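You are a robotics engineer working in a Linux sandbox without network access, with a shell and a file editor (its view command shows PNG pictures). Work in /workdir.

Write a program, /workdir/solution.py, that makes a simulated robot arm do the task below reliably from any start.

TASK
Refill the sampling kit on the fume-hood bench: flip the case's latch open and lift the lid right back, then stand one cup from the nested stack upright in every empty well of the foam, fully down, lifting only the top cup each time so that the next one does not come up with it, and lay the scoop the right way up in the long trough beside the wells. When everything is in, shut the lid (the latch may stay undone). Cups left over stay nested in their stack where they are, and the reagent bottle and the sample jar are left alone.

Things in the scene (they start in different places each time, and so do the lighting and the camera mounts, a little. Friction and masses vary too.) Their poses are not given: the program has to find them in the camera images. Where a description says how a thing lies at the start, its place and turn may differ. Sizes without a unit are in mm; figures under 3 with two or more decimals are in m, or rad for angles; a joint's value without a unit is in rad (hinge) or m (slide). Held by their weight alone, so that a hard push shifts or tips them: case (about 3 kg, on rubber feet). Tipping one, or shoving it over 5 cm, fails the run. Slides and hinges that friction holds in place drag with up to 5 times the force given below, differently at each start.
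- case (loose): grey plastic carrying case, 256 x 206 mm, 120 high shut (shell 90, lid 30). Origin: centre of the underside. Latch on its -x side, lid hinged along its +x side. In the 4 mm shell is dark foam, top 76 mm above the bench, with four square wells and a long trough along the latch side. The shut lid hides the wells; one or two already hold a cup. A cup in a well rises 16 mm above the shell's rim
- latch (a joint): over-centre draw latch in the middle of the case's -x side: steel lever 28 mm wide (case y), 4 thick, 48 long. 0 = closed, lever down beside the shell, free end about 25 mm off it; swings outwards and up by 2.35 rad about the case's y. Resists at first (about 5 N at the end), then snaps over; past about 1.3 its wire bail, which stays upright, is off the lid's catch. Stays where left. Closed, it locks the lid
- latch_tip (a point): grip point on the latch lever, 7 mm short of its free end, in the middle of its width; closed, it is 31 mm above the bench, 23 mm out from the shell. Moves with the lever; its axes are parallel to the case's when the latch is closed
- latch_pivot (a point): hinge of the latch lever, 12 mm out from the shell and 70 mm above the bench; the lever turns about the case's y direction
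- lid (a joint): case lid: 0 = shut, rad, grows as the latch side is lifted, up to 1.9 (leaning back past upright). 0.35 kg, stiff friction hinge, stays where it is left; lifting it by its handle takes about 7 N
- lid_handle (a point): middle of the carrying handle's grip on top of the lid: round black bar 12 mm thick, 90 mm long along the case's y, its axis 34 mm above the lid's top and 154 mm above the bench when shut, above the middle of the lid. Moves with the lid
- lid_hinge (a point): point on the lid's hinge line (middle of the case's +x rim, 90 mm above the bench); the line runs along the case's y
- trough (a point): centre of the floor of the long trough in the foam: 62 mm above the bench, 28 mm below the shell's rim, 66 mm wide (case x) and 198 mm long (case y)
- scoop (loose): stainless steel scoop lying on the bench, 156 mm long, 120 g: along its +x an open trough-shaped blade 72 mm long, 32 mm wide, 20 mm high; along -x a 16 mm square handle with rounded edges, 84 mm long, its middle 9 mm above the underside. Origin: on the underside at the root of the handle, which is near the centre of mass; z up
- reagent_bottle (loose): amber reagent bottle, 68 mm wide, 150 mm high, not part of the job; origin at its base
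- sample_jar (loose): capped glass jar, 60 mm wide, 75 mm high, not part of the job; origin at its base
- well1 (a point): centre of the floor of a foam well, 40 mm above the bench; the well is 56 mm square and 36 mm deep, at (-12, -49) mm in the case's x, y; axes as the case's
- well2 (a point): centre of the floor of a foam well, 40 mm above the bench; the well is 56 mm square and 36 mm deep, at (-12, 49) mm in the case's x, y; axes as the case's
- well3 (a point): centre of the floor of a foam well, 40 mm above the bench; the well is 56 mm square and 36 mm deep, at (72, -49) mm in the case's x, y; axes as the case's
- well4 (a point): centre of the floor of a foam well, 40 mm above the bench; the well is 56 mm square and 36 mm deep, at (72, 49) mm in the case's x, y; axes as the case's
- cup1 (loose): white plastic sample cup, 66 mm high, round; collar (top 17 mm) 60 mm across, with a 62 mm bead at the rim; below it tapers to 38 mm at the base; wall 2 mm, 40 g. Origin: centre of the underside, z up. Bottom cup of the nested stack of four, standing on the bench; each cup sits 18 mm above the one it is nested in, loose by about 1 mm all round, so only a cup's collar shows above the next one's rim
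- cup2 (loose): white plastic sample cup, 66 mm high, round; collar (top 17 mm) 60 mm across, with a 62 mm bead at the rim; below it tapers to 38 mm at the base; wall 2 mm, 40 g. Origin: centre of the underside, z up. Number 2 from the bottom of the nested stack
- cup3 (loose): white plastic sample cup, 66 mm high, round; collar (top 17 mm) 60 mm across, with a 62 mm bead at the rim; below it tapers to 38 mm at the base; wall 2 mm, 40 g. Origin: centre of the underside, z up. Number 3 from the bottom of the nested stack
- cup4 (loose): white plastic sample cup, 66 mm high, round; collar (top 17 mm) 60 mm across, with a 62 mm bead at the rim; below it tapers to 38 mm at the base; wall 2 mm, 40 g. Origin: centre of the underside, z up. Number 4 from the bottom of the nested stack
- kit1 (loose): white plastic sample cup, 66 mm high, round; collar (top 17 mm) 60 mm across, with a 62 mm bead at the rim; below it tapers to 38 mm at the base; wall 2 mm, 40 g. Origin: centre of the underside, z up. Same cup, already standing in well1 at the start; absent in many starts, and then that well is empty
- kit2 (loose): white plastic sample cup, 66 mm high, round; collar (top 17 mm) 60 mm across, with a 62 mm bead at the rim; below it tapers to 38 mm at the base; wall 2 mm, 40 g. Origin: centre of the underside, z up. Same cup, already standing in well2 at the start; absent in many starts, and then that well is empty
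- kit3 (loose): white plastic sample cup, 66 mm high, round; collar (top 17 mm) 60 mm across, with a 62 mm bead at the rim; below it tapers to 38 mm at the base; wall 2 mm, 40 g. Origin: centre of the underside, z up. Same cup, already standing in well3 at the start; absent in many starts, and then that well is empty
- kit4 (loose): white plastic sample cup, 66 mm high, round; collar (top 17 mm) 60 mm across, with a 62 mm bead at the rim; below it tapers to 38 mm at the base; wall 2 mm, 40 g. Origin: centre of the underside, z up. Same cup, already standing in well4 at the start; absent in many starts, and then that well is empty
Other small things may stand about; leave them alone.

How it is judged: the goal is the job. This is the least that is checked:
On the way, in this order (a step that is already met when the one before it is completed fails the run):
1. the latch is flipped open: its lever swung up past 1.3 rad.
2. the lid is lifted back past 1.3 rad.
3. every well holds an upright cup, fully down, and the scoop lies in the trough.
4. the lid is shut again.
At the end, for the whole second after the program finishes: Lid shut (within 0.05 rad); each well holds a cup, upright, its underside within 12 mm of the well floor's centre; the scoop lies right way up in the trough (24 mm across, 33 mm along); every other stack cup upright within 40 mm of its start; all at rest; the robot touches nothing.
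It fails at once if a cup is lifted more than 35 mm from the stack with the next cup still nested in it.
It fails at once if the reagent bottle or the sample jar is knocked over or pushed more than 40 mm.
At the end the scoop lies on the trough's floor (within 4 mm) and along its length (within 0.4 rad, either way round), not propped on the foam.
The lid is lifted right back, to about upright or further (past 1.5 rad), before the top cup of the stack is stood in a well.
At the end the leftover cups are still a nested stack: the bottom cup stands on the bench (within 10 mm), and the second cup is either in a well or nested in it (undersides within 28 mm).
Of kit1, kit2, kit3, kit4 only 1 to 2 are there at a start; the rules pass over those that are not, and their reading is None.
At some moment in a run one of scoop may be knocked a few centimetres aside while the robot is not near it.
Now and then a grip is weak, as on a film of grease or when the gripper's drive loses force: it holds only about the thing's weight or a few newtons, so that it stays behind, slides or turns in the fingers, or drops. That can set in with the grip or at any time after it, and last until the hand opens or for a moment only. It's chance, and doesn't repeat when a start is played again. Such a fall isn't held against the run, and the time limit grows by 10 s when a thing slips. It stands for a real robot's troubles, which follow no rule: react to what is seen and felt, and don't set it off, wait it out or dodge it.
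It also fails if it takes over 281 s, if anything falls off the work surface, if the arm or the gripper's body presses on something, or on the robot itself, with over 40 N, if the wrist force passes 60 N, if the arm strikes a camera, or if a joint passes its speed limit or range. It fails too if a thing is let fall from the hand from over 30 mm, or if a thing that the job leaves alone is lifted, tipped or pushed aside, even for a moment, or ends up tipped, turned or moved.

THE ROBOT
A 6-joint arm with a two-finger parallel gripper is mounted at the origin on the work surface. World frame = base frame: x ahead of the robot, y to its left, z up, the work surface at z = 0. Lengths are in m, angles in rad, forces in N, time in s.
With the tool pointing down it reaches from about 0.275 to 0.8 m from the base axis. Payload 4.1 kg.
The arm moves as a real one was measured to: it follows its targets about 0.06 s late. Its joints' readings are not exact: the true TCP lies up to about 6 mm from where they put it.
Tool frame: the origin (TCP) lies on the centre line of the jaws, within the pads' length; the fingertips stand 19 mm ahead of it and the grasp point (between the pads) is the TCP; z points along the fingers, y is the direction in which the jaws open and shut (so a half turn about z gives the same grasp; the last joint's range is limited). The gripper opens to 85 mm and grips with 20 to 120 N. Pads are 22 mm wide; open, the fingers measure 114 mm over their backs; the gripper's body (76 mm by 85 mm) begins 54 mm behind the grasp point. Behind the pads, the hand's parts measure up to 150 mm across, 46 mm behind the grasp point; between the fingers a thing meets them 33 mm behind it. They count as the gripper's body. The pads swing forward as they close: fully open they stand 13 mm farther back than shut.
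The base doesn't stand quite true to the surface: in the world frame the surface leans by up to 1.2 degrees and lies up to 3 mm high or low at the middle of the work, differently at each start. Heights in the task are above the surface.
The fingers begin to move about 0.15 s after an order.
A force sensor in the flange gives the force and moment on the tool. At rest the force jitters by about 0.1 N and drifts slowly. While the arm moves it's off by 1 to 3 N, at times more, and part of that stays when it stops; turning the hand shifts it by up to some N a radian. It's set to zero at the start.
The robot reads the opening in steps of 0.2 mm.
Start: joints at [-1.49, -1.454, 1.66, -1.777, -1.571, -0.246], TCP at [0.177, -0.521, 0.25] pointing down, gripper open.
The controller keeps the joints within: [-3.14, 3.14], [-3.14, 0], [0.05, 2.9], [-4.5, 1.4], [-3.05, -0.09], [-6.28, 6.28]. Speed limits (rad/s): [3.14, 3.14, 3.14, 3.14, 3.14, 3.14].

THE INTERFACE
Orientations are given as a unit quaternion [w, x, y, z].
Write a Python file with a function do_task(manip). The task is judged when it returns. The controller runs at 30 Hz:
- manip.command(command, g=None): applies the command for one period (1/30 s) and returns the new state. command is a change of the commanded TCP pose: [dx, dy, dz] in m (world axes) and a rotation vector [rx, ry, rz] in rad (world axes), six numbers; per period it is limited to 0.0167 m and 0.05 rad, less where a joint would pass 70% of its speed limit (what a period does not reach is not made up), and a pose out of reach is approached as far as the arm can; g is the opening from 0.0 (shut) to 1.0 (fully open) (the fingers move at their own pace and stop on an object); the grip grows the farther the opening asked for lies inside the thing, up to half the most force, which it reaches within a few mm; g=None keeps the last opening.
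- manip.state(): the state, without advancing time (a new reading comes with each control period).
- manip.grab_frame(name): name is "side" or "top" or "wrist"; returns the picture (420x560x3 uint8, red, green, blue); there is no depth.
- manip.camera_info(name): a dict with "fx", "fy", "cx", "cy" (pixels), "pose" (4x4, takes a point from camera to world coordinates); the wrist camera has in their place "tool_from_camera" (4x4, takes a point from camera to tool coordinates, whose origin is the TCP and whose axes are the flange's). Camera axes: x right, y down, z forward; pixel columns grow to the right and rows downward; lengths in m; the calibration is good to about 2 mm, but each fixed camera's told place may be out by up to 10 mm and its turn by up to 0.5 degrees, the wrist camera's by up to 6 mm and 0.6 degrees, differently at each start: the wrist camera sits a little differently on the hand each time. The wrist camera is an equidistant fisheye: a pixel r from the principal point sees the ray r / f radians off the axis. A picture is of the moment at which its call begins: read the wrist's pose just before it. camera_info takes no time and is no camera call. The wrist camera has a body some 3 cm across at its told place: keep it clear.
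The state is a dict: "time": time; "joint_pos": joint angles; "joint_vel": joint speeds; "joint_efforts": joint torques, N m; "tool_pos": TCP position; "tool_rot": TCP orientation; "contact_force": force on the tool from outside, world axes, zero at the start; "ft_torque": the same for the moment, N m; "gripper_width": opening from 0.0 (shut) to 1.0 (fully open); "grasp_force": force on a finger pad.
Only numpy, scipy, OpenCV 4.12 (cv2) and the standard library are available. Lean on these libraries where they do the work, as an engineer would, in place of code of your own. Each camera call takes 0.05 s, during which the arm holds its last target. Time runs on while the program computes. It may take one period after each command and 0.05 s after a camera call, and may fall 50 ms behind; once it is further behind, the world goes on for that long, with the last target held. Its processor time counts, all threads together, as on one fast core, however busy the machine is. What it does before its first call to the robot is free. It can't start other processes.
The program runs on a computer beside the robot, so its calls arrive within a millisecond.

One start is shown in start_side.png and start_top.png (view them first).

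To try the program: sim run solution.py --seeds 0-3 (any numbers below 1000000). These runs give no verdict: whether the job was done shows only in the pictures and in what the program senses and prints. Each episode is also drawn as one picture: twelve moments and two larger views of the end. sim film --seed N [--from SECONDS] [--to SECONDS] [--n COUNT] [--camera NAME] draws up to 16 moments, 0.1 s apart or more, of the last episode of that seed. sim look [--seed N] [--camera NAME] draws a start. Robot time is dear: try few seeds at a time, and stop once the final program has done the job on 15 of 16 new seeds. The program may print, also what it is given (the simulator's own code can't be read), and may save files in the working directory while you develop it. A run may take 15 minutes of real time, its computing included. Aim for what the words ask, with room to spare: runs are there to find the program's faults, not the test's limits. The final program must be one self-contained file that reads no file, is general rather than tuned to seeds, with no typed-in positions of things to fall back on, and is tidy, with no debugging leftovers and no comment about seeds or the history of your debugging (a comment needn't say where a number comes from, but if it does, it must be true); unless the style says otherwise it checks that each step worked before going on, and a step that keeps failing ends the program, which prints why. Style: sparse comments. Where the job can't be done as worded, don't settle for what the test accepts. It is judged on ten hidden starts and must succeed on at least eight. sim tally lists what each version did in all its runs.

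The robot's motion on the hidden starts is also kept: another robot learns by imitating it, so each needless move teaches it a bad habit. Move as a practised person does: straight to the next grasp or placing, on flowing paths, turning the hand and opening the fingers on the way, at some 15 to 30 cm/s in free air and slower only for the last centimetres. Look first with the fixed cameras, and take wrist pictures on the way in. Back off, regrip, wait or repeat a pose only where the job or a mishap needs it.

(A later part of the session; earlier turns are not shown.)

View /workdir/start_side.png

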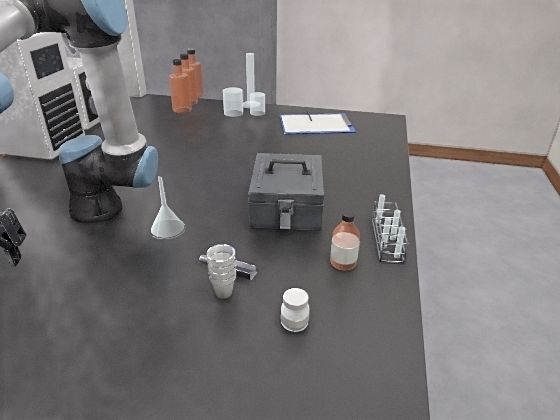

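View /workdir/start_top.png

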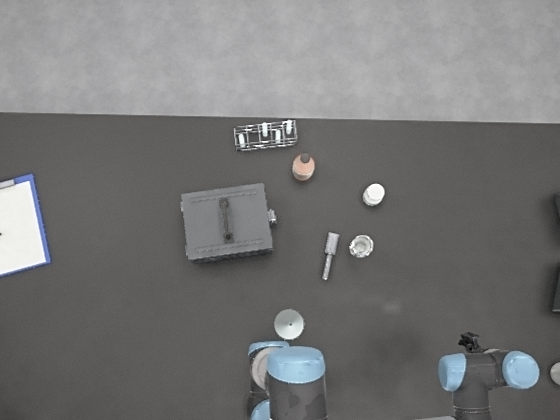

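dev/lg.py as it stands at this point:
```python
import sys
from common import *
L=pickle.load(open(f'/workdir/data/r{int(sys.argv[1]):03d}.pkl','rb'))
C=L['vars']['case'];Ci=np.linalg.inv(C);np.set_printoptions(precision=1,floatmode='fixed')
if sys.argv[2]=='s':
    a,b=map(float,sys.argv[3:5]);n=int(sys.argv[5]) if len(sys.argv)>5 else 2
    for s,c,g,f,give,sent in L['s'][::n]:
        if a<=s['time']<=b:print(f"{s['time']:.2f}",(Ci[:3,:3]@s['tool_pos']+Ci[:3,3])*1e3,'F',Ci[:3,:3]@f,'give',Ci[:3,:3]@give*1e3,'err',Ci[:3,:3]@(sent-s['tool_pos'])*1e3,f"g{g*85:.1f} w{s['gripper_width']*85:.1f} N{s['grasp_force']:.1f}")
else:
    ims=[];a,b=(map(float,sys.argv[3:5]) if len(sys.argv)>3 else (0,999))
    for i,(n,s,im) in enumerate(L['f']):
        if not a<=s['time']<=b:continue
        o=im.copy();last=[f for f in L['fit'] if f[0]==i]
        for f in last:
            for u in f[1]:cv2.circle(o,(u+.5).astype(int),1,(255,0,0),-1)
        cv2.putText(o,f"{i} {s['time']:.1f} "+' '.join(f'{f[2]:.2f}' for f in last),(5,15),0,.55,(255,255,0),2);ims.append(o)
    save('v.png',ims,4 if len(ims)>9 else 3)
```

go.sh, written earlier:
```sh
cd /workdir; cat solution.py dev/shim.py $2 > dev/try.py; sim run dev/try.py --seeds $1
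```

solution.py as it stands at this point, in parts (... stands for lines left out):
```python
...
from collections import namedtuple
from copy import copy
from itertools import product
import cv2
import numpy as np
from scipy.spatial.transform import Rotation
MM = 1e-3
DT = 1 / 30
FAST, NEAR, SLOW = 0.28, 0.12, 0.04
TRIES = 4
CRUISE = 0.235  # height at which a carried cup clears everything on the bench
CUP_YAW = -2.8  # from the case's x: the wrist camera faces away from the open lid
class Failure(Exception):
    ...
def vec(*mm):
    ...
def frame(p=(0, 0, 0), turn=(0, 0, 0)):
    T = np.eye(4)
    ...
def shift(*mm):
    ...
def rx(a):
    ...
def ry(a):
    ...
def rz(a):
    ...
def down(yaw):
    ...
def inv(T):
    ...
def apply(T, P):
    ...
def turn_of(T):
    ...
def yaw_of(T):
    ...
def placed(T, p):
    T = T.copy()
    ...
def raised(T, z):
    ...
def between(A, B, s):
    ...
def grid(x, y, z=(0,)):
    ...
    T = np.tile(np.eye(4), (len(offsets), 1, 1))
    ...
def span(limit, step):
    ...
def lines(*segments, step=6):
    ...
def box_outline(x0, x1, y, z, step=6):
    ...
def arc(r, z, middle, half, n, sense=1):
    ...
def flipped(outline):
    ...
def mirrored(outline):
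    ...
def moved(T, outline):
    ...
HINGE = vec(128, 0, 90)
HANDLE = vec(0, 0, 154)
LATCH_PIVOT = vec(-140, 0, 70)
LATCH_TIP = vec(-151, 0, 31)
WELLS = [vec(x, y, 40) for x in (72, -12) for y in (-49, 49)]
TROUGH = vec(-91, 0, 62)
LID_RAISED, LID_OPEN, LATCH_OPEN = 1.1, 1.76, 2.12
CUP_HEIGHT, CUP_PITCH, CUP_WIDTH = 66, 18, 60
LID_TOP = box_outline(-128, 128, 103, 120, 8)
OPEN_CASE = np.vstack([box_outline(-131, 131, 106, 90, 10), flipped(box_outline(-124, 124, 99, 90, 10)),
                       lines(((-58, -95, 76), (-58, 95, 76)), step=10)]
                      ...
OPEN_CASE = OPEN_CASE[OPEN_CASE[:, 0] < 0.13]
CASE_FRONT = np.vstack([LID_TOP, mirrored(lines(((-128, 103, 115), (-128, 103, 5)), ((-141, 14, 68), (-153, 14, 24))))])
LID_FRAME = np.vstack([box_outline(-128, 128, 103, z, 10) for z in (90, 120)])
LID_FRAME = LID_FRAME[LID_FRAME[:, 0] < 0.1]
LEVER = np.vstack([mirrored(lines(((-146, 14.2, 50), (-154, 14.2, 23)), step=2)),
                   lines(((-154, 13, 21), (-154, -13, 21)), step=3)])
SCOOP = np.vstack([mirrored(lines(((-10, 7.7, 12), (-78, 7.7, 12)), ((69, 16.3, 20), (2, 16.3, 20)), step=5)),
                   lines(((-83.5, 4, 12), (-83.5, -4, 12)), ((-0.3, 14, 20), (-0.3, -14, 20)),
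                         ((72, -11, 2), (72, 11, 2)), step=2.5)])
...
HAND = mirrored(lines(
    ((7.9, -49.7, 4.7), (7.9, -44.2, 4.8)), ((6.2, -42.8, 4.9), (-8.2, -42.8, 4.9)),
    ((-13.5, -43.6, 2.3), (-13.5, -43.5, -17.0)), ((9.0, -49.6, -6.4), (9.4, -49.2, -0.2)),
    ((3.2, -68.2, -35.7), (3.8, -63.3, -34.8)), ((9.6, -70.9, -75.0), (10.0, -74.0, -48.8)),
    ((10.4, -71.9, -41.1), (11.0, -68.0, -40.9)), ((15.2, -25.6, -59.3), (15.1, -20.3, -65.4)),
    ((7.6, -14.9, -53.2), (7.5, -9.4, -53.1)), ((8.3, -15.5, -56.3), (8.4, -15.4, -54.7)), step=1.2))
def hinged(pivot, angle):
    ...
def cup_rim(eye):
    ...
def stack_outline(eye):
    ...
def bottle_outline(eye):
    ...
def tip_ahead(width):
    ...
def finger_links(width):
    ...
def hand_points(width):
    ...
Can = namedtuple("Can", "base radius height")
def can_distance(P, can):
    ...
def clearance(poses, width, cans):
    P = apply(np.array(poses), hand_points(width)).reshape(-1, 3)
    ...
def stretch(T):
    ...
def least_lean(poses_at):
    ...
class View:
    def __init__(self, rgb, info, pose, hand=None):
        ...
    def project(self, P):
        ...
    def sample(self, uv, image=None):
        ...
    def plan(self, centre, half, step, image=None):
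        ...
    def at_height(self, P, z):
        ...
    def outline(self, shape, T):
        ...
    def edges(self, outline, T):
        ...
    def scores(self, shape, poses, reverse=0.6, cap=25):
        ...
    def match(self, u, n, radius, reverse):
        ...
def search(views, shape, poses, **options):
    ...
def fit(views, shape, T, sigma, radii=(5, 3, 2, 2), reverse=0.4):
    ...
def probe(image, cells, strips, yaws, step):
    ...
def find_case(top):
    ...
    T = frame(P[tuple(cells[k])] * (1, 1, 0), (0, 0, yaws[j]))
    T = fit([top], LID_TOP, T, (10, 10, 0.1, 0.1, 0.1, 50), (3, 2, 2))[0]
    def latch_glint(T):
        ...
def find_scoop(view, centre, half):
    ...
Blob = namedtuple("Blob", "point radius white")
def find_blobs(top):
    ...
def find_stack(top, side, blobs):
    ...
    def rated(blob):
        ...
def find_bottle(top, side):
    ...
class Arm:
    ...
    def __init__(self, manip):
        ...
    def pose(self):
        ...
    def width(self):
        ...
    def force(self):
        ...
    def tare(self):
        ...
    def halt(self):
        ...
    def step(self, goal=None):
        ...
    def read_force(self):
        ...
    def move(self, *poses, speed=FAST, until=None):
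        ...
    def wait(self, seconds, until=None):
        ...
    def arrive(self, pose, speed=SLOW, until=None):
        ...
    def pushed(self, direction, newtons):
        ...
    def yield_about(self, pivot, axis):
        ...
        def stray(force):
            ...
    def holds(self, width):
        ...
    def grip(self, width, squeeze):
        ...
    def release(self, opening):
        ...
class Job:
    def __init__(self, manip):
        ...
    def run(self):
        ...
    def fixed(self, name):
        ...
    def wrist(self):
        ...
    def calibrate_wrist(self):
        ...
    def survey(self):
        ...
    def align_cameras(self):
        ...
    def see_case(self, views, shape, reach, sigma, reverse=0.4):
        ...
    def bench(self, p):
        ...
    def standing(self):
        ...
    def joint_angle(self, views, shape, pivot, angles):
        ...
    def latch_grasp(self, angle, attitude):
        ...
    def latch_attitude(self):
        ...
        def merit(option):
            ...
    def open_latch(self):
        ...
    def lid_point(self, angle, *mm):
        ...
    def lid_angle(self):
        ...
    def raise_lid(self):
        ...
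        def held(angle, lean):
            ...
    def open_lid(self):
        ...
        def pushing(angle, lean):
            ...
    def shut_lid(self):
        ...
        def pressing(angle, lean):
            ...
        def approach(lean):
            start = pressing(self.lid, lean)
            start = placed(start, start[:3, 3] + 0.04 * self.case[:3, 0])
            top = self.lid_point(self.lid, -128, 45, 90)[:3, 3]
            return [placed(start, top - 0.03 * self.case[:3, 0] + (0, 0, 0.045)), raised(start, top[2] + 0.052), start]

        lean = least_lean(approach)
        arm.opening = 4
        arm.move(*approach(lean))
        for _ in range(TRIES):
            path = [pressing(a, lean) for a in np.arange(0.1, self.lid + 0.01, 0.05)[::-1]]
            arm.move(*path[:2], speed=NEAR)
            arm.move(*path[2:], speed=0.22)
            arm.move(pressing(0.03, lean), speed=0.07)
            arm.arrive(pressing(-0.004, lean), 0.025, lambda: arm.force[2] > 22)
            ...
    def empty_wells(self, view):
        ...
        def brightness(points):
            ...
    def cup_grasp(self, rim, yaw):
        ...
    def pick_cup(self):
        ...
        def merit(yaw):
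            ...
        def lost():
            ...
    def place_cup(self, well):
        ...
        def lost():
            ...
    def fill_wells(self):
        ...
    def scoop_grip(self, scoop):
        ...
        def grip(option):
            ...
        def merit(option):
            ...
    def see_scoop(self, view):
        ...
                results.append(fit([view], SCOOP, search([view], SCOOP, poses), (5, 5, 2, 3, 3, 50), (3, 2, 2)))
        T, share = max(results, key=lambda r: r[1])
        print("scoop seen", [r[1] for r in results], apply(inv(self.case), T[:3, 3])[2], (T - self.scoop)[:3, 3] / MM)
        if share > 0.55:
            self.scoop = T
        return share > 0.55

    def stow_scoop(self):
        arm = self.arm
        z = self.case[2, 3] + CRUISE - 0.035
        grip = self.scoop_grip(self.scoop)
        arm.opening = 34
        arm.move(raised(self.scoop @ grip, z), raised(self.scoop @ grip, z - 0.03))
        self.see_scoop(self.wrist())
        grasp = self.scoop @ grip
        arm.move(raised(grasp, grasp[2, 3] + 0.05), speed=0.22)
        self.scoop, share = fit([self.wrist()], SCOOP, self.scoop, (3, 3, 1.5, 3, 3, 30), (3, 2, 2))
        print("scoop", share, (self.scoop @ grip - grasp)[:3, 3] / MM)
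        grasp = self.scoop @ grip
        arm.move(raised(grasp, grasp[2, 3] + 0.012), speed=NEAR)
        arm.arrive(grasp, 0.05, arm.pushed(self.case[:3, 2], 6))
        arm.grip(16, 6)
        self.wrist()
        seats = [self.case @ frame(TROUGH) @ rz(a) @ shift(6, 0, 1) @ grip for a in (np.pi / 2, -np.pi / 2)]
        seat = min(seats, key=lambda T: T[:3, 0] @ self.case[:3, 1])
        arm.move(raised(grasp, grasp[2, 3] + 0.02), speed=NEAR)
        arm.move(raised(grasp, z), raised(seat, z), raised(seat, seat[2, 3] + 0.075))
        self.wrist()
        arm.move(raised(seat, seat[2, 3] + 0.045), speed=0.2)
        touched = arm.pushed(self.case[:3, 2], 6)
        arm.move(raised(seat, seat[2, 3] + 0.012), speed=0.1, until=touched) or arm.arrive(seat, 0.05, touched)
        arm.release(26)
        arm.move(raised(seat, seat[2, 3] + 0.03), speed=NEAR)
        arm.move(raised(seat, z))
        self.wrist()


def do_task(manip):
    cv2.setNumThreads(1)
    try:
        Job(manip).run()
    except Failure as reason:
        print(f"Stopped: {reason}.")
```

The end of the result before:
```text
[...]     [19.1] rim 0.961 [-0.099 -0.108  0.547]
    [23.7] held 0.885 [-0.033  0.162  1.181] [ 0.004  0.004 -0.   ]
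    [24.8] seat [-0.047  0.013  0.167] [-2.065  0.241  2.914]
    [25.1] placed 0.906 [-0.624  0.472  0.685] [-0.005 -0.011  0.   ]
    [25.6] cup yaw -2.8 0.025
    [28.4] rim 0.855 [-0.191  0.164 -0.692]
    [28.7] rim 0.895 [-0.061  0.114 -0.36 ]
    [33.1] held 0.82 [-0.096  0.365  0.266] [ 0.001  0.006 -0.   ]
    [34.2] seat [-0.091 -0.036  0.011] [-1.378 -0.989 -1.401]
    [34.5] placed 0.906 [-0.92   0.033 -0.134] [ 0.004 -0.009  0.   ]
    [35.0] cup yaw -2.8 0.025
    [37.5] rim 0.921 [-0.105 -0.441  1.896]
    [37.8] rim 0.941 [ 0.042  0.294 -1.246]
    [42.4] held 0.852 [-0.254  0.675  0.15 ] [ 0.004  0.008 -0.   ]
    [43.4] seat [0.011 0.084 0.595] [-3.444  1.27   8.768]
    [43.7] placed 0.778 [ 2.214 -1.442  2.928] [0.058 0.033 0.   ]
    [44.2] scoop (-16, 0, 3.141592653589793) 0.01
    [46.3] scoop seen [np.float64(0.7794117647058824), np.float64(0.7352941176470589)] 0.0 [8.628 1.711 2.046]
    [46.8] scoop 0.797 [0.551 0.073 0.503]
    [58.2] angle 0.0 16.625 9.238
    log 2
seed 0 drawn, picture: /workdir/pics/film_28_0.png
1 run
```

```bash
cd /workdir/dev; python3 lg.py 2 f 42 60; python3 lg.py 2 s 42.9 44.2 2;  python3 lg.py 2 s 47 60 4
```

View /workdir/v.png

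```text
42.91 [-11.1  49.5 142.2] F [ 0.6 -0.6 -1.7] give [ 0.0 -0.0  0.0] err [ 0.1 -0.1 -1.3] g53.0 w58.4 N64.2
42.98 [-11.1  49.4 135.5] F [ 0.3  0.1 -1.9] give [ 0.0 -0.0  0.0] err [ 0.0 -0.0 -1.3] g53.0 w58.4 N64.2
43.04 [-11.2  49.4 129.2] F [ 0.3 -0.4 -1.3] give [ 0.0 -0.0  0.0] err [ 0.0 -0.0 -1.2] g53.0 w58.4 N64.2
43.11 [-11.3  49.4 123.7] F [ 0.1 -0.8 -1.1] give [ 0.0 -0.0  0.0] err [ 0.0 -0.0 -1.1] g53.0 w58.4 N64.2
43.17 [-11.3  49.4 119.2] F [ 0.4 -0.5 -1.8] give [ 0.0 -0.0  0.0] err [ 0.0 -0.1 -0.7] g53.0 w58.4 N64.2
43.24 [-11.3  49.4 115.7] F [ 0.1 -0.5 -1.4] give [ 0.0 -0.0  0.0] err [ 0.0 -0.0 -0.6] g53.0 w58.4 N64.2
43.31 [-11.4  49.4 112.8] F [-0.3 -0.8 -0.8] give [ 0.0 -0.0  0.0] err [ 0.0 -0.0 -0.5] g53.0 w58.4 N64.2
43.38 [-11.4  49.4 110.7] F [ 0.0 -0.2 -1.6] give [ 0.0 -0.0  0.0] err [ 0.1 -0.0 -0.3] g53.0 w58.4 N64.2
43.44 [-11.3  49.4 109.6] F [ 0.1 -0.0 -0.9] give [ 0.0 -0.0  0.0] err [-0.1 -0.0 -0.3] g53.0 w58.6 N65.1
43.51 [-11.1  49.4 109.6] F [0.5 4.4 9.8] give [0.0 0.0 0.0] err [-0.2 -0.0 -0.5] g74.0 w58.6 N65.1
43.58 [-11.1  49.4 109.6] F [0.2 3.8 7.9] give [0.0 0.0 0.0] err [-0.2 -0.0 -0.5] g74.0 w58.6 N65.1
43.64 [-11.3  49.4 109.4] F [ 0.1 -0.2 -0.9] give [0.0 0.0 0.0] err [-0.1  0.0 -0.2] g74.0 w64.2 N0.0
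43.76 [-11.4  49.4 109.2] F [ 0.1 -0.2 -0.9] give [0.0 0.0 0.0] err [ 0.0  0.0 -0.0] g74.0 w74.0 N0.0
43.83 [-11.4  49.4 109.7] F [-0.0 -0.2 -1.1] give [0.0 0.0 0.0] err [ 0.0 -0.1  0.2] g74.0 w74.0 N0.0
43.89 [-11.4  49.5 111.6] F [ 0.0 -0.0 -1.7] give [0.0 0.0 0.0] err [ 0.1 -0.1  0.7] g74.0 w74.0 N0.0
43.96 [-11.4  49.5 115.8] F [-0.3 -0.8 -1.9] give [0.0 0.0 0.0] err [ 0.1 -0.1  1.2] g74.0 w74.0 N0.0
44.02 [-11.3  49.5 122.1] F [-1.0 -0.5 -1.4] give [0.0 0.0 0.0] err [ 0.1 -0.1  1.7] g74.0 w74.0 N0.0
44.09 [-11.2  49.5 130.8] F [-0.5 -0.6 -2.3] give [0.0 0.0 0.0] err [ 0.1 -0.1  2.3] g74.0 w74.0 N0.0
44.16 [-11.1  49.5 142.4] F [ 0.6 -0.6 -2.2] give [0.0 0.0 0.0] err [ 0.1 -0.1  3.0] g74.0 w74.0 N0.0
47.12 [-329.8  -30.6   63.2] F [ 0.3 -0.0 -0.3] give [0.0 0.0 0.0] err [ 0.0 -0.2 -1.7] g34.0 w34.1 N0.0
47.26 [-329.9  -31.0   47.9] F [-0.0 -1.1 -0.7] give [0.0 0.0 0.0] err [ 0.0 -0.0 -1.5] g34.0 w34.1 N0.0
47.39 [-330.0  -31.1   35.6] F [ 0.3 -0.7 -0.4] give [0.0 0.0 0.0] err [ 0.0 -0.1 -1.0] g34.0 w34.1 N0.0
47.52 [-330.0  -31.1   28.2] F [-0.4 -0.4 -0.2] give [0.0 0.0 0.0] err [ 0.0 -0.0 -0.6] g34.0 w34.1 N0.0
47.66 [-330.1  -31.1   24.0] F [-0.0 -0.1 -0.5] give [0.0 0.0 0.0] err [ 0.0 -0.1 -0.2] g34.0 w34.1 N0.0
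47.79 [-330.1  -31.1   23.0] F [ 0.0 -0.2  0.2] give [0.0 0.0 0.0] err [ 0.0 -0.0  0.1] g10.0 w34.1 N0.0
47.92 [-330.1  -31.2   23.0] F [ 0.0 -0.5  0.2] give [0.0 0.0 0.0] err [-0.0  0.0  0.0] g10.0 w28.1 N0.0
48.06 [-330.1  -31.3   23.2] F [1.1 0.3 7.7] give [0.0 0.0 0.0] err [ 0.1  0.2 -0.2] g10.0 w14.1 N61.7
48.24 [-330.1  -31.4   23.3] F [-0.3 -0.6  2.3] give [0.0 0.0 0.0] err [ 0.0  0.2 -0.2] g10.0 w14.1 N61.5
48.38 [-330.1  -31.0   25.3] F [ 0.1 -0.7 -1.4] give [0.0 0.0 0.0] err [ 0.0 -0.1  0.7] g10.0 w15.7 N6.4
48.51 [-329.9  -31.0   35.7] F [ 0.3 -0.9 -1.7] give [0.0 0.0 0.0] err [-0.0 -0.2  1.8] g10.0 w15.7 N1.2
48.64 [-329.7  -31.0   58.6] F [-1.4 -0.7 -1.0] give [0.0 0.0 0.0] err [ 0.0 -0.2  3.4] g10.0 w10.1 N0.0
48.77 [-329.3  -31.1   92.6] F [-0.8 -0.7 -0.8] give [0.0 0.0 0.0] err [ 0.0 -0.0  4.0] g10.0 w10.1 N0.0
48.91 [-328.9  -31.2  128.5] F [-0.3 -0.2 -0.9] give [0.0 0.0 0.0] err [0.0 0.1 3.8] g10.0 w10.1 N0.0
49.04 [-328.4  -31.2  164.1] F [-0.8 -1.7  0.5] give [0.0 0.0 0.0] err [0.0 0.1 3.7] g10.0 w10.1 N0.0
49.17 [-322.8  -31.0  193.7] F [-0.2  0.7  1.6] give [0.0 0.0 0.0] err [1.3 0.4 2.0] g10.0 w10.1 N0.0
49.31 [-300.6  -29.0  203.4] F [-0.2 -0.0  0.7] give [0.0 0.0 0.0] err [ 3.3  0.6 -0.3] g10.0 w10.1 N0.0
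49.44 [-269.9  -26.0  203.1] F [-1.1 -0.4 -0.3] give [0.0 0.0 0.0] err [ 3.3  0.4 -0.1] g10.0 w10.1 N0.0
49.58 [-239.1  -23.3  202.7] F [-0.2 -0.4  1.0] give [0.0 0.0 0.0] err [ 3.3  0.3 -0.1] g10.0 w10.1 N0.0
49.71 [-208.3  -20.5  202.3] F [-0.6 -0.4  1.1] give [0.0 0.0 0.0] err [ 3.3  0.3 -0.0] g10.0 w10.1 N0.0
49.84 [-177.6  -17.8  202.0] F [-0.8 -1.0 -0.1] give [0.0 0.0 0.0] err [ 3.3  0.3 -0.0] g10.0 w10.1 N0.0
49.98 [-146.8  -15.1  201.7] F [ 1.4  0.1 -0.3] give [0.0 0.0 0.0] err [ 3.3  0.3 -0.1] g10.0 w10.1 N0.0
50.11 [-116.4  -12.4  200.9] F [ 0.6 -1.7 -0.3] give [0.0 0.0 0.0] err [ 3.1  0.4 -0.2] g10.0 w10.1 N0.0
50.29 [-94.2 -10.5 190.8] F [-1.0 -0.3  1.9] give [0.0 0.0 0.0] err [ 0.7  0.2 -1.6] g10.0 w10.1 N0.0
50.42 [-90.0 -10.1 165.5] F [ 0.2 -0.1 -1.4] give [0.0 0.0 0.0] err [-0.1  0.1 -3.4] g10.0 w10.1 N0.0
50.56 [-90.4  -9.9 139.7] F [-0.6  1.3 -2.8] give [0.0 0.0 0.0] err [-0.0 -0.1 -2.2] g10.0 w10.1 N0.0
50.69 [-90.6  -9.9 121.9] F [ 0.7  0.5 -2.0] give [0.0 0.0 0.0] err [ 0.0 -0.1 -1.4] g10.0 w10.1 N0.0
50.83 [-90.8 -10.0 108.6] F [-0.5  0.6 -0.9] give [0.0 0.0 0.0] err [-0.0 -0.0 -1.3] g10.0 w10.1 N0.0
50.96 [-90.9  -9.9  97.5] F [-0.5  0.7 -1.5] give [0.0 0.0 0.0] err [ 0.0 -0.0 -0.9] g10.0 w10.1 N0.0
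51.09 [-91.0 -10.0  90.4] F [-0.4  0.3 -1.7] give [0.0 0.0 0.0] err [ 0.0  0.0 -0.6] g10.0 w10.1 N0.0
51.23 [-91.0  -9.9  86.1] F [-0.1  0.1 -1.5] give [0.0 0.0 0.0] err [ 0.0 -0.1 -0.2] g10.0 w10.1 N0.0
51.36 [-91.0 -10.0  85.2] F [ 0.2  0.3 -1.3] give [0.0 0.0 0.0] err [ 0.0 -0.0  0.1] g26.0 w10.1 N0.0
51.49 [-91.0 -10.0  85.3] F [ 0.3  0.3 -1.4] give [0.0 0.0 0.0] err [ 0.0  0.0 -0.0] g26.0 w15.9 N0.0
51.62 [-91.0 -10.0  85.8] F [ 0.4 -0.2 -1.6] give [0.0 0.0 0.0] err [ 0.0 -0.0  0.2] g26.0 w26.0 N0.0
51.76 [-91.0  -9.9  92.2] F [-0.4  0.4 -2.1] give [0.0 0.0 0.0] err [ 0.1 -0.1  1.3] g26.0 w26.0 N0.0
51.89 [-90.8  -9.9 106.7] F [-0.8  0.5 -2.3] give [0.0 0.0 0.0] err [ 0.1 -0.1  2.0] g26.0 w26.0 N0.0
52.02 [-90.6  -9.9 130.0] F [-0.6 -0.3 -1.8] give [0.0 0.0 0.0] err [ 0.1 -0.1  3.3] g26.0 w26.0 N0.0
52.21 [-90.1  -9.8 163.9] F [ 0.4 -0.7 -4.6] give [0.0 0.0 0.0] err [ 0.1 -0.2  2.8] g4.0 w26.0 N0.0
52.34 [-84.8  -9.0 195.1] F [-2.1 -0.1 -1.0] give [0.0 0.0 0.0] err [1.2 0.5 3.2] g4.0 w20.1 N0.0
52.48 [-64.3  -4.4 220.5] F [-2.3 -0.3  0.6] give [0.0 0.0 0.0] err [3.0 1.0 2.2] g4.0 w4.1 N0.0
52.61 [-36.1   2.2 242.1] F [-1.6  0.1 -1.5] give [0.0 0.0 0.0] err [3.1 0.8 2.3] g4.0 w4.1 N0.0
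52.74 [ -7.6   8.7 263.8] F [ 0.4 -0.9 -1.6] give [0.0 0.0 0.0] err [3.0 0.7 2.3] g4.0 w4.1 N0.0
52.88 [ 20.8  15.2 285.5] F [ 0.1 -1.0 -1.4] give [0.0 0.0 0.0] err [3.0 0.7 2.3] g4.0 w4.1 N0.0
53.01 [ 49.2  21.6 307.2] F [-1.5  0.3 -0.6] give [0.0 0.0 0.0] err [3.0 0.7 2.3] g4.0 w4.1 N0.0
53.14 [ 77.7  28.1 328.9] F [-0.4  0.7 -1.0] give [0.0 0.0 0.0] err [3.0 0.7 2.3] g4.0 w4.1 N0.0
53.27 [106.1  34.6 350.6] F [-1.2 -0.3 -2.1] give [0.0 0.0 0.0] err [3.0 0.7 2.2] g4.0 w4.1 N0.0
53.41 [134.7  40.9 371.7] F [ 0.3  0.8 -1.8] give [0.0 0.0 0.0] err [3.1 0.7 1.9] g4.0 w4.1 N0.0
53.54 [165.7  45.3 385.3] F [-1.3  0.4 -1.1] give [0.0 0.0 0.0] err [3.4 0.3 0.3] g4.0 w4.1 N0.0
53.67 [199.5  47.4 389.0] F [ 0.7  0.1 -1.3] give [0.0 0.0 0.0] err [ 3.7  0.2 -0.2] g4.0 w4.1 N0.0
53.81 [230.7  48.9 387.6] F [ 1.0  0.2 -0.5] give [0.0 0.0 0.0] err [ 2.7  0.2 -0.9] g4.0 w4.1 N0.0
53.94 [245.0  49.6 367.3] F [ 1.6 -0.2  0.3] give [0.0 0.0 0.0] err [ 0.1  0.1 -3.4] g4.0 w4.1 N0.0
54.08 [242.7  49.8 337.9] F [ 1.0  0.6 -1.8] give [0.0 0.0 0.0] err [-0.7 -0.1 -1.7] g4.0 w4.1 N0.0
54.21 [231.3  49.8 328.3] F [ 0.2  0.3 -2.7] give [0.0 0.0 0.0] err [-1.6 -0.1  0.6] g4.0 w4.1 N0.0
54.34 [216.0  49.7 329.5] F [ 0.4 -0.4 -0.6] give [0.0 0.0 0.0] err [-1.8 -0.0  0.2] g4.0 w4.1 N2.9
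54.48 [201.0  49.8 332.2] F [7.5 0.3 6.2] give [0.0 0.0 0.0] err [-2.3 -0.1 -1.0] g4.0 w4.1 N3.3
54.61 [183.6  49.9 335.4] F [5.8 0.7 5.1] give [0.0 0.0 0.0] err [-2.6 -0.2 -0.4] g4.0 w4.1 N2.6
54.74 [161.8  50.1 338.3] F [ 5.0  2.3 -4.8] give [0.0 0.0 0.0] err [-2.9 -0.4  0.6] g4.0 w4.1 N2.0
54.88 [138.6  50.0 340.3] F [ 4.1  0.5 -5.6] give [0.0 0.0 0.0] err [-2.9 -0.3  0.5] g4.0 w4.1 N1.9
55.01 [115.4  49.9 340.3] F [ 4.6  0.8 -3.9] give [0.0 0.0 0.0] err [-2.9 -0.2  0.2] g4.0 w4.1 N1.9
55.14 [ 92.3  49.9 337.9] F [ 3.6 -0.1 -3.4] give [0.0 0.0 0.0] err [-2.8 -0.2 -0.2] g4.0 w4.1 N1.8
55.27 [ 69.5  49.9 333.3] F [ 4.2  1.0 -2.8] give [0.0 0.0 0.0] err [-2.8 -0.2 -0.5] g4.0 w4.1 N1.7
55.41 [ 47.4  49.9 326.3] F [ 4.4 -0.1 -2.1] give [0.0 0.0 0.0] err [-2.7 -0.2 -0.8] g4.0 w4.1 N1.6
55.54 [ 26.0  49.8 317.2] F [ 4.1 -0.1 -1.3] give [0.0 0.0 0.0] err [-2.6 -0.1 -1.1] g4.0 w4.1 N1.6
55.67 [  5.7  49.8 305.9] F [ 3.9  1.0 -1.9] give [0.0 0.0 0.0] err [-2.5 -0.1 -1.3] g4.0 w4.1 N1.5
55.81 [-13.4  49.8 292.7] F [ 4.9  0.9 -1.4] give [0.0 0.0 0.0] err [-2.4 -0.1 -1.6] g4.0 w4.1 N1.5
55.94 [-31.1  49.8 277.7] F [ 4.1  0.4 -1.1] give [0.0 0.0 0.0] err [-2.2 -0.1 -1.8] g4.0 w4.1 N1.4
56.08 [-47.2  49.7 261.0] F [3.6 0.2 0.1] give [0.0 0.0 0.0] err [-2.0 -0.0 -2.0] g4.0 w4.1 N1.3
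56.21 [-61.6  49.7 242.7] F [ 3.5  1.2 -0.4] give [0.0 0.0 0.0] err [-1.8 -0.0 -2.2] g4.0 w4.1 N1.3
56.34 [-74.1  49.7 223.1] F [ 3.3  0.5 -1.4] give [0.0 0.0 0.0] err [-1.6  0.0 -2.4] g4.0 w4.1 N1.2
56.48 [-84.5  49.7 202.3] F [2.2 1.1 0.2] give [0.0 0.0 0.0] err [-1.3  0.0 -2.5] g4.0 w4.1 N1.2
56.61 [-92.8  49.6 180.8] F [ 2.0 -0.5  0.3] give [0.0 0.0 0.0] err [-1.1  0.1 -2.5] g4.0 w4.1 N1.1
56.74 [-98.2  49.7 162.3] F [ 1.7 -0.6  1.0] give [0.0 0.0 0.0] err [-0.6 -0.0 -1.7] g4.0 w4.1 N1.1
56.88 [-100.7   49.7  151.2] F [ 1.5 -0.1  0.3] give [0.0 0.0 0.0] err [-0.4  0.0 -1.0] g4.0 w4.1 N1.0
57.01 [-101.8   49.7  144.7] F [2.4 0.6 0.8] give [0.0 0.0 0.0] err [-0.3  0.0 -0.6] g4.0 w4.1 N1.0
57.14 [-102.4   49.6  141.2] F [2.1 0.4 0.7] give [0.0 0.0 0.0] err [-0.3  0.1 -0.5] g4.0 w4.1 N1.1
57.27 [-102.6   49.4  139.2] F [ 1.8  5.8 12.4] give [0.0 0.0 0.0] err [-0.4  0.3 -1.0] g4.0 w4.1 N9.2
57.41 [-102.6   49.3  139.0] F [ 0.3 12.5 22.2] give [0.0 0.0 0.0] err [-0.6  0.4 -1.5] g4.0 w4.1 N11.6
57.54 [-103.0   49.6  140.5] F [3.6 4.2 5.6] give [0.0 0.0 0.0] err [-0.4 -0.1  0.0] g4.0 w4.1 N0.0
57.67 [-104.7   48.8  154.6] F [ 0.3  0.4 -3.0] give [0.0 0.0 0.0] err [-0.2 -0.3  2.6] g4.0 w4.1 N0.0
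57.81 [-106.9   47.1  179.8] F [ 0.1  0.3 -1.2] give [0.0 0.0 0.0] err [-0.3 -0.2  2.9] g4.0 w4.1 N0.0
57.94 [-108.9   45.5  203.6] F [-0.2  0.1 -1.1] give [0.0 0.0 0.0] err [-0.3  0.0  2.0] g4.0 w4.1 N0.0
58.08 [-109.9   44.8  214.5] F [-0.1 -0.5  0.1] give [0.0 0.0 0.0] err [-0.1  0.2  0.0] g4.0 w4.1 N0.0
```

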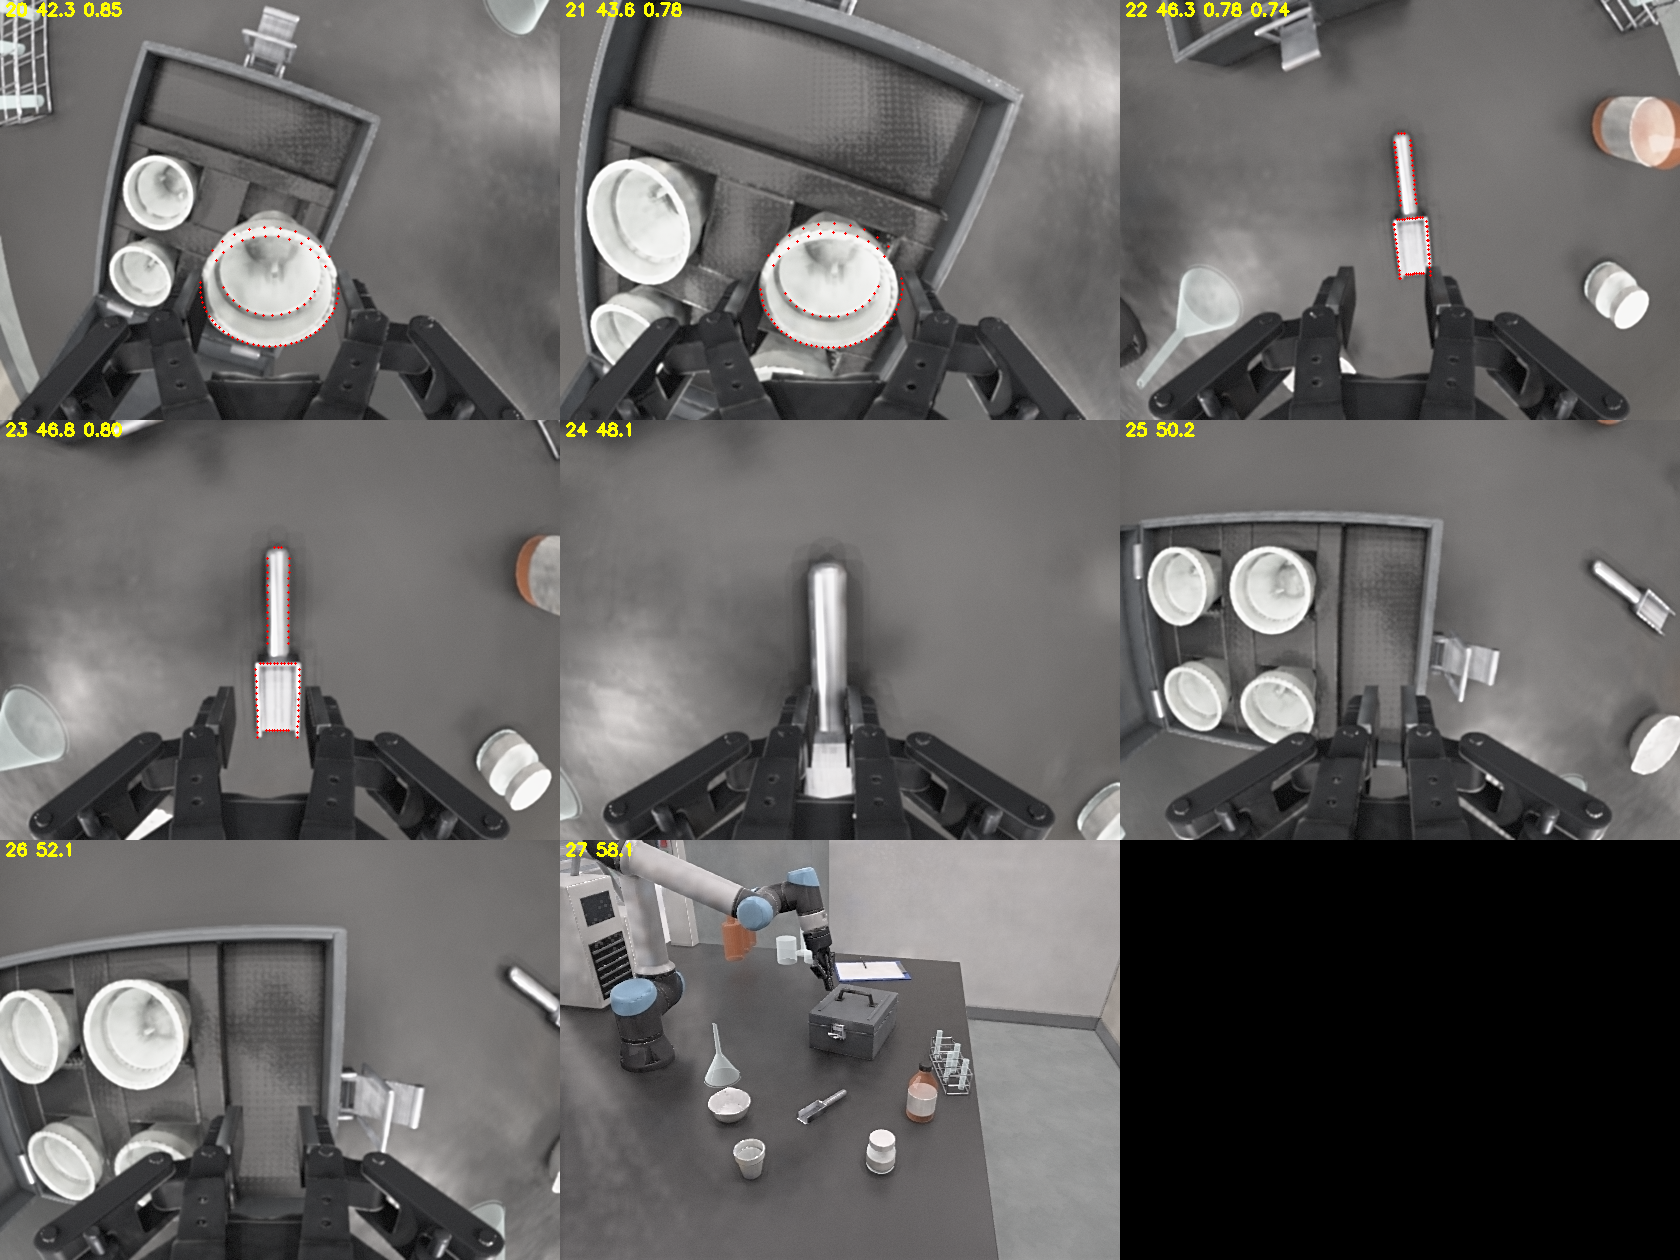

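```bash
cd /workdir; python3 - <<'E'
s=open('solution.py').read()
a=s.index('    def stow_scoop');b=s.index('def do_task')
s=s[:a]+'''    def pick_scoop(self):
        arm = self.arm
        z = self.case[2, 3] + CRUISE - 0.035
        grip = self.scoop_grip(self.scoop)
        arm.opening = 34
        if np.linalg.norm((arm.goal - self.scoop @ grip)[:2, 3]) > 0.02:
            arm.move(raised(self.scoop @ grip, z), raised(self.scoop @ grip, z - 0.03))
        else:
            arm.move(raised(arm.goal, self.scoop[2, 3] + 0.1))
        if not self.see_scoop(self.wrist()):
            raise Failure("the scoop is not where it was")
        grip = self.scoop_grip(self.scoop)
        grasp = self.scoop @ grip
        arm.move(raised(grasp, grasp[2, 3] + 0.05), speed=0.22)
        self.scoop, share = fit([self.wrist()], SCOOP, self.scoop, (3, 3, 1.5, 3, 3, 30), (3, 2, 2))
        print("scoop", share, (self.scoop @ grip - grasp)[:3, 3] / MM)
        grasp = self.scoop @ grip
        arm.move(raised(grasp, grasp[2, 3] + 0.012), speed=NEAR)
        arm.arrive(grasp, 0.05, arm.pushed(self.case[:3, 2], 6))
        if not arm.grip(16, 6) or arm.move(raised(grasp, grasp[2, 3] + 0.03), speed=NEAR, until=lambda: not arm.holds(16)):
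            print("SCOOP STAYED")
            arm.release(34)
            return None
        return grip

    def stow_scoop(self):
        arm = self.arm
        z = self.case[2, 3] + CRUISE - 0.035
        for _ in range(TRIES):
            grip = self.pick_scoop()
            if grip is not None:
                break
        seats = [self.case @ frame(TROUGH) @ rz(a) @ shift(6, 0, 1) @ grip for a in (np.pi / 2, -np.pi / 2)]
        seat = min(seats, key=lambda T: T[:3, 0] @ self.case[:3, 1])
        if arm.move(raised(arm.goal, z), raised(seat, z), raised(seat, seat[2, 3] + 0.075), until=lambda: not arm.holds(16)):
            raise Failure("SCOOP DROPPED")
        self.wrist()
        arm.move(raised(seat, seat[2, 3] + 0.045), speed=0.2)
        touched = arm.pushed(self.case[:3, 2], 6)
        arm.move(raised(seat, seat[2, 3] + 0.012), speed=0.1, until=touched) or arm.arrive(seat, 0.05, touched)
        print("seat", (arm.pose - seat)[:3, 3] / MM, arm.force)
        arm.release(26)
        self.wrist()
        arm.move(raised(seat, seat[2, 3] + 0.03), speed=NEAR)
        arm.move(raised(seat, z))
        self.wrist()


'''+s[b:]
s=s.replace("""            arm.arrive(pressing(-0.004, lean), 0.025, lambda: arm.force[2] > 22)""","""            arm.arrive(pressing(0, lean), 0.025, arm.pushed(self.case[:3, 2], 8))""")
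open('solution.py','w').write(s)
s=open('dev/shim.py').read()
s=s.replace("    import os\n","""    run=[]
    for e in _LOG['s']+[None]:
        if e is not None and e[2]*85<e[0]['gripper_width']*85+.3 and (run or e[0]['grasp_force']>15) and (not run or e[2]==run[0][2]):run.append(e)
        elif run:
            N=np.array([r[0]['grasp_force'] for r in run]);k=np.argmax(N<.45*np.maximum.accumulate(N))
            if k:_pr('WEAK at',round(run[k][0]['time'],2),'after',round(run[k][0]['time']-run[0][0]['time'],2),[(round(r[0]['grasp_force'],1),round(r[0]['gripper_width']*85,1)) for r in run[k-1:k+45:2]])
            run=[]
    import os
""")
open('dev/shim.py','w').write(s)
E
dev/go.sh 1-4
```

```text
seed 1: ran (57.03 s, 0.3 s of it while the program computed)
  peaks (forces smoothed over 0.04 s; joint_speed as a share of its limit): {'wrist_N': 36.41, 'joint_speed': 0.62}
  printed:
    [0.4] latch 0.6 0 0.015
    [2.9] case 0.845 [-14.204  -1.66    1.748] [ 3.347 -7.643 16.112]
    [3.4] case 0.878 [-0.587  0.584  0.398] [4.938 1.161 1.413]
    [7.1] angle 1.8 24.951 12.348
    [8.4] case 0.851 [-0.765  0.878  0.157] [0.597 2.82  2.789]
    [11.8] angle 1.09 24.63 15.053
    [15.4] angle 1.87 24.45 13.998
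    [16.1] case 0.705 [ 1.686 -0.971  0.618] [ 0.283 -0.345  0.378]
    [16.1] wells [0.714 0.693 1.904 0.645]
    [16.1] cup yaw -2.8 0.025
    [18.2] rim 0.842 [ 8.519 -1.728  3.577]
    [18.5] rim 0.908 [-0.129  0.016  0.239]
    [22.8] held 1.0 [-0.086 -0.205  1.195] [0.011 0.015 0.   ]
    [23.9] seat [-0.09  -0.01   0.093] [-0.26  -0.928 -1.813]
    [24.2] placed 0.922 [-0.504  0.659  0.265] [-0.009 -0.01   0.   ]
    [24.7] cup yaw -2.8 0.025
    [27.1] rim 0.855 [-0.372 -0.129 -0.843]
    [27.4] rim 0.921 [-0.036  0.096  0.204]
    [31.8] held 0.897 [-0.144 -0.099  0.716] [0.013 0.016 0.   ]
    [32.9] seat [-0.019  0.031  0.256] [-2.921 -0.841  7.836]
    [33.1] placed 0.922 [-0.735  0.867  0.567] [-0.011 -0.013  0.   ]
    [33.6] cup yaw -2.8 0.025
    [36.1] rim 0.882 [-0.13  -0.236  0.713]
    [36.5] rim 0.921 [ 0.051  0.103 -0.243]
    [40.6] held 0.912 [-0.35   0.899 -1.249] [ 0.005  0.026 -0.   ]
    [41.6] seat [-0.028  0.015  2.672] [-4.752  0.974 17.289]
    [41.9] placed 0.852 [2.356 0.556 4.249] [-0.011  0.042  0.   ]
    [42.4] scoop (-16, 0, 3.141592653589793) 0.012
    [43.7] scoop seen [np.float64(0.045454545454545456), np.float64(0.7413793103448276)] 0.0 [-24.43  -41.461   1.648]
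    [43.7] scoop (-16, 0, 3.141592653589793) 0.012
    [44.3] scoop 0.965 [-0.8    0.253  0.378]
    [48.7] seat [-0.172  0.001  0.042] [-0.193 -0.593 -2.142]
    [55.6] angle 0.01 20.421 10.454
    log 6
seed 2: ran (39.26 s, 0.17 s of it while the program computed)
  peaks (forces smoothed over 0.04 s; joint_speed as a share of its limit): {'wrist_N': 60.43, 'joint_speed': 0.58}
  printed:
    [0.3] latch 0.6 0 0.015
    [2.6] case 1.0 [ 0.111 14.213  0.23 ] [ -3.043 -15.062  23.006]
    [3.1] case 0.995 [ 0.117 -0.045 -0.053] [-0.782 -1.624 -0.185]
    [6.8] angle 1.8 18.683 9.94
    [8.1] case 0.926 [-0.295  0.644  0.982] [ 3.063  1.565 -4.41 ]
    [11.5] angle 1.09 19.863 9.221
    [15.1] angle 1.67 19.96 9.134
    [15.9] case 0.727 [ 0.297 -1.222 -0.019] [-0.281  0.411  5.432]
    [15.9] wells [1.761 0.691 0.759 1.817]
    [15.9] cup yaw -2.8 0.025
    [17.4] rim 0.895 [ 3.764 -2.447  3.843]
    [17.6] rim 0.895 [0.08  0.107 0.197]
    [21.4] held 0.932 [ 0.27  -0.45   1.416] [-0.002  0.004  0.   ]
    [22.4] seat [-0.023  0.063  0.655] [-6.067  0.002 13.063]
    [22.7] placed 0.905 [-0.404  0.207  1.399] [ 0.001 -0.013  0.   ]
    [23.2] cup yaw -2.8 0.025
    [25.0] rim 0.842 [-0.08  -0.24   0.182]
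    [25.3] rim 0.868 [-0.013  0.626 -1.084]
    [28.9] held 0.883 [0.214 0.062 0.377] [-0.004  0.012  0.   ]
    [29.9] seat [-0.026  0.036  1.1  ] [-6.338  1.079 12.767]
    [30.2] placed 0.875 [-1.563  0.123  0.662] [ 0.    -0.012 -0.   ]
    [30.7] scoop (-16, 0, 3.141592653589793) 0.012
    [32.0] scoop seen [np.float64(0.8656716417910447), np.float64(0.8656716417910447)] 0.001 [ 1.983 -1.416  2.075]
    [32.0] scoop (-16, 0, 3.141592653589793) 0.012
    [32.5] scoop 0.921 [0.238 0.124 0.258]
    [36.4] seat [-0.051  0.02   0.237] [-3.175  0.001  6.484]
    [39.2] Stopped: the hand meets too much force.
    log 5
seed 3: ran (45.26 s, 0.19 s of it while the program computed)
  peaks (forces smoothed over 0.04 s; joint_speed as a share of its limit): {'wrist_N': 15.9, 'joint_speed': 0.59}
  printed:
    [0.3] latch 0.6 0 0.015
    [2.8] case 1.0 [12.567  1.542 -1.286] [-18.395  -8.486  17.598]
    [3.3] case 1.0 [-0.117 -0.531  0.13 ] [-5.212  0.332  0.367]
    [7.0] angle 1.84 20.058 9.711
    [8.3] case 0.978 [-0.659  1.098  0.153] [ 2.383  1.765 -0.891]
    [11.7] angle 1.06 24.27 12.732
    [15.4] angle 1.9 21.266 12.69
    [16.1] case 0.776 [ 1.941 -1.347  0.777] [ 0.169  0.268 -0.182]
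    [16.1] wells [1.858 0.713 1.874 0.623]
    [16.1] cup yaw -2.8 0.025
    [17.6] rim 0.947 [3.647 0.413 3.997]
    [17.8] rim 0.921 [-0.106  0.165 -0.52 ]
    [21.5] held 0.951 [0.073 0.052 1.334] [-0.002  0.005 -0.   ]
    [22.6] seat [-0.091 -0.013  0.082] [-1.482 -0.388  2.85 ]
    [22.8] placed 0.937 [-0.423 -0.256  0.754] [ 0.01  -0.015  0.   ]
    [23.3] cup yaw -2.8 0.025
    [25.0] rim 0.829 [-0.262  0.341 -0.818]
    [25.3] rim 0.882 [ 0.034  0.127 -0.382]
    [28.7] held 0.82 [-0.183  0.535  0.109] [-0.002  0.011 -0.   ]
    [29.8] seat [-0.075  0.014  0.156] [-2.956  0.036  5.1  ]
    [30.1] placed 0.774 [ 1.972 -2.125  2.645] [0.071 0.021 0.   ]
    [30.6] scoop (-16, 0, 0) 0.011
    [32.3] scoop seen [np.float64(0.9210526315789473), np.float64(0.9210526315789473)] 0.001 [-1.713 -0.174  2.273]
    [32.3] scoop (-16, 0, 0) 0.011
    [32.8] scoop 0.857 [0.368 0.083 0.383]
    [36.9] seat [-0.178  0.014  0.483] [-8.909 -0.701 11.841]
    [43.9] angle 0.0 18.687 8.536
    log 3
seed 4: ran (47.37 s, 0.17 s of it while the program computed)
  peaks (forces smoothed over 0.04 s; joint_speed as a share of its limit): {'wrist_N': 23.25, 'joint_speed': 0.64}
  printed:
    [0.3] latch 0.6 0 0.015
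    [2.9] case 0.983 [ 3.771 -1.115  2.357] [ 5.699  2.226 23.233]
    [3.4] case 0.995 [-0.168 -0.065  0.186] [0.369 0.756 0.888]
    [7.1] angle 1.96 23.955 10.395
    [8.4] case 0.966 [-0.766  1.192  0.182] [2.367 1.792 0.181]
    [11.8] angle 1.09 20.009 9.231
    [15.4] angle 1.9 19.94 9.235
    [16.1] case 0.725 [ 1.715 -1.315  0.89 ] [0.141 0.071 1.026]
    [16.1] wells [0.793 0.762 1.823 1.845]
    [16.1] cup yaw -2.8 0.025
    [18.0] rim 0.961 [ 5.899 -1.149  2.331]
    [18.3] rim 0.961 [-0.227  0.056 -0.029]
    [22.4] held 0.912 [0.03  0.312 0.335] [-0.    -0.001 -0.   ]
    [23.4] seat [-0.084 -0.032  0.092] [-1.944 -1.355  3.121]
    [23.7] placed 0.889 [-0.045 -0.081  0.394] [ 0.004 -0.003 -0.   ]
    [24.2] cup yaw -2.8 0.025
    [26.4] rim 0.882 [-0.239 -0.274  0.273]
    [26.7] rim 0.921 [-0.063  0.232 -0.602]
    [30.9] held 0.931 [0.048 0.166 0.748] [-0.001 -0.001 -0.   ]
    [31.9] seat [-0.101 -0.016  0.075] [ 0.246 -1.059 -0.887]
    [32.2] placed 0.937 [-0.082  0.425 -0.029] [-0.008 -0.004  0.   ]
    [32.7] scoop (-16, 0, 0) 0.011
    [34.4] scoop seen [np.float64(0.9855072463768116), np.float64(0.927536231884058)] 0.001 [ 3.756 -1.063  2.989]
    [34.4] scoop (-16, 0, 0) 0.011
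    [34.8] scoop 0.935 [ 0.2   -0.413  0.556]
    [39.0] seat [-0.171  0.005  0.955] [-9.549 -0.644 18.237]
    [46.1] angle 0.0 17.075 7.123
    log 4
seed 1 drawn, picture: /workdir/pics/film_32_1.png
seed 2 drawn, picture: /workdir/pics/film_32_2.png
seed 3 drawn, picture: /workdir/pics/film_32_3.png
seed 4 drawn, picture: /workdir/pics/film_32_4.png
4 run
```

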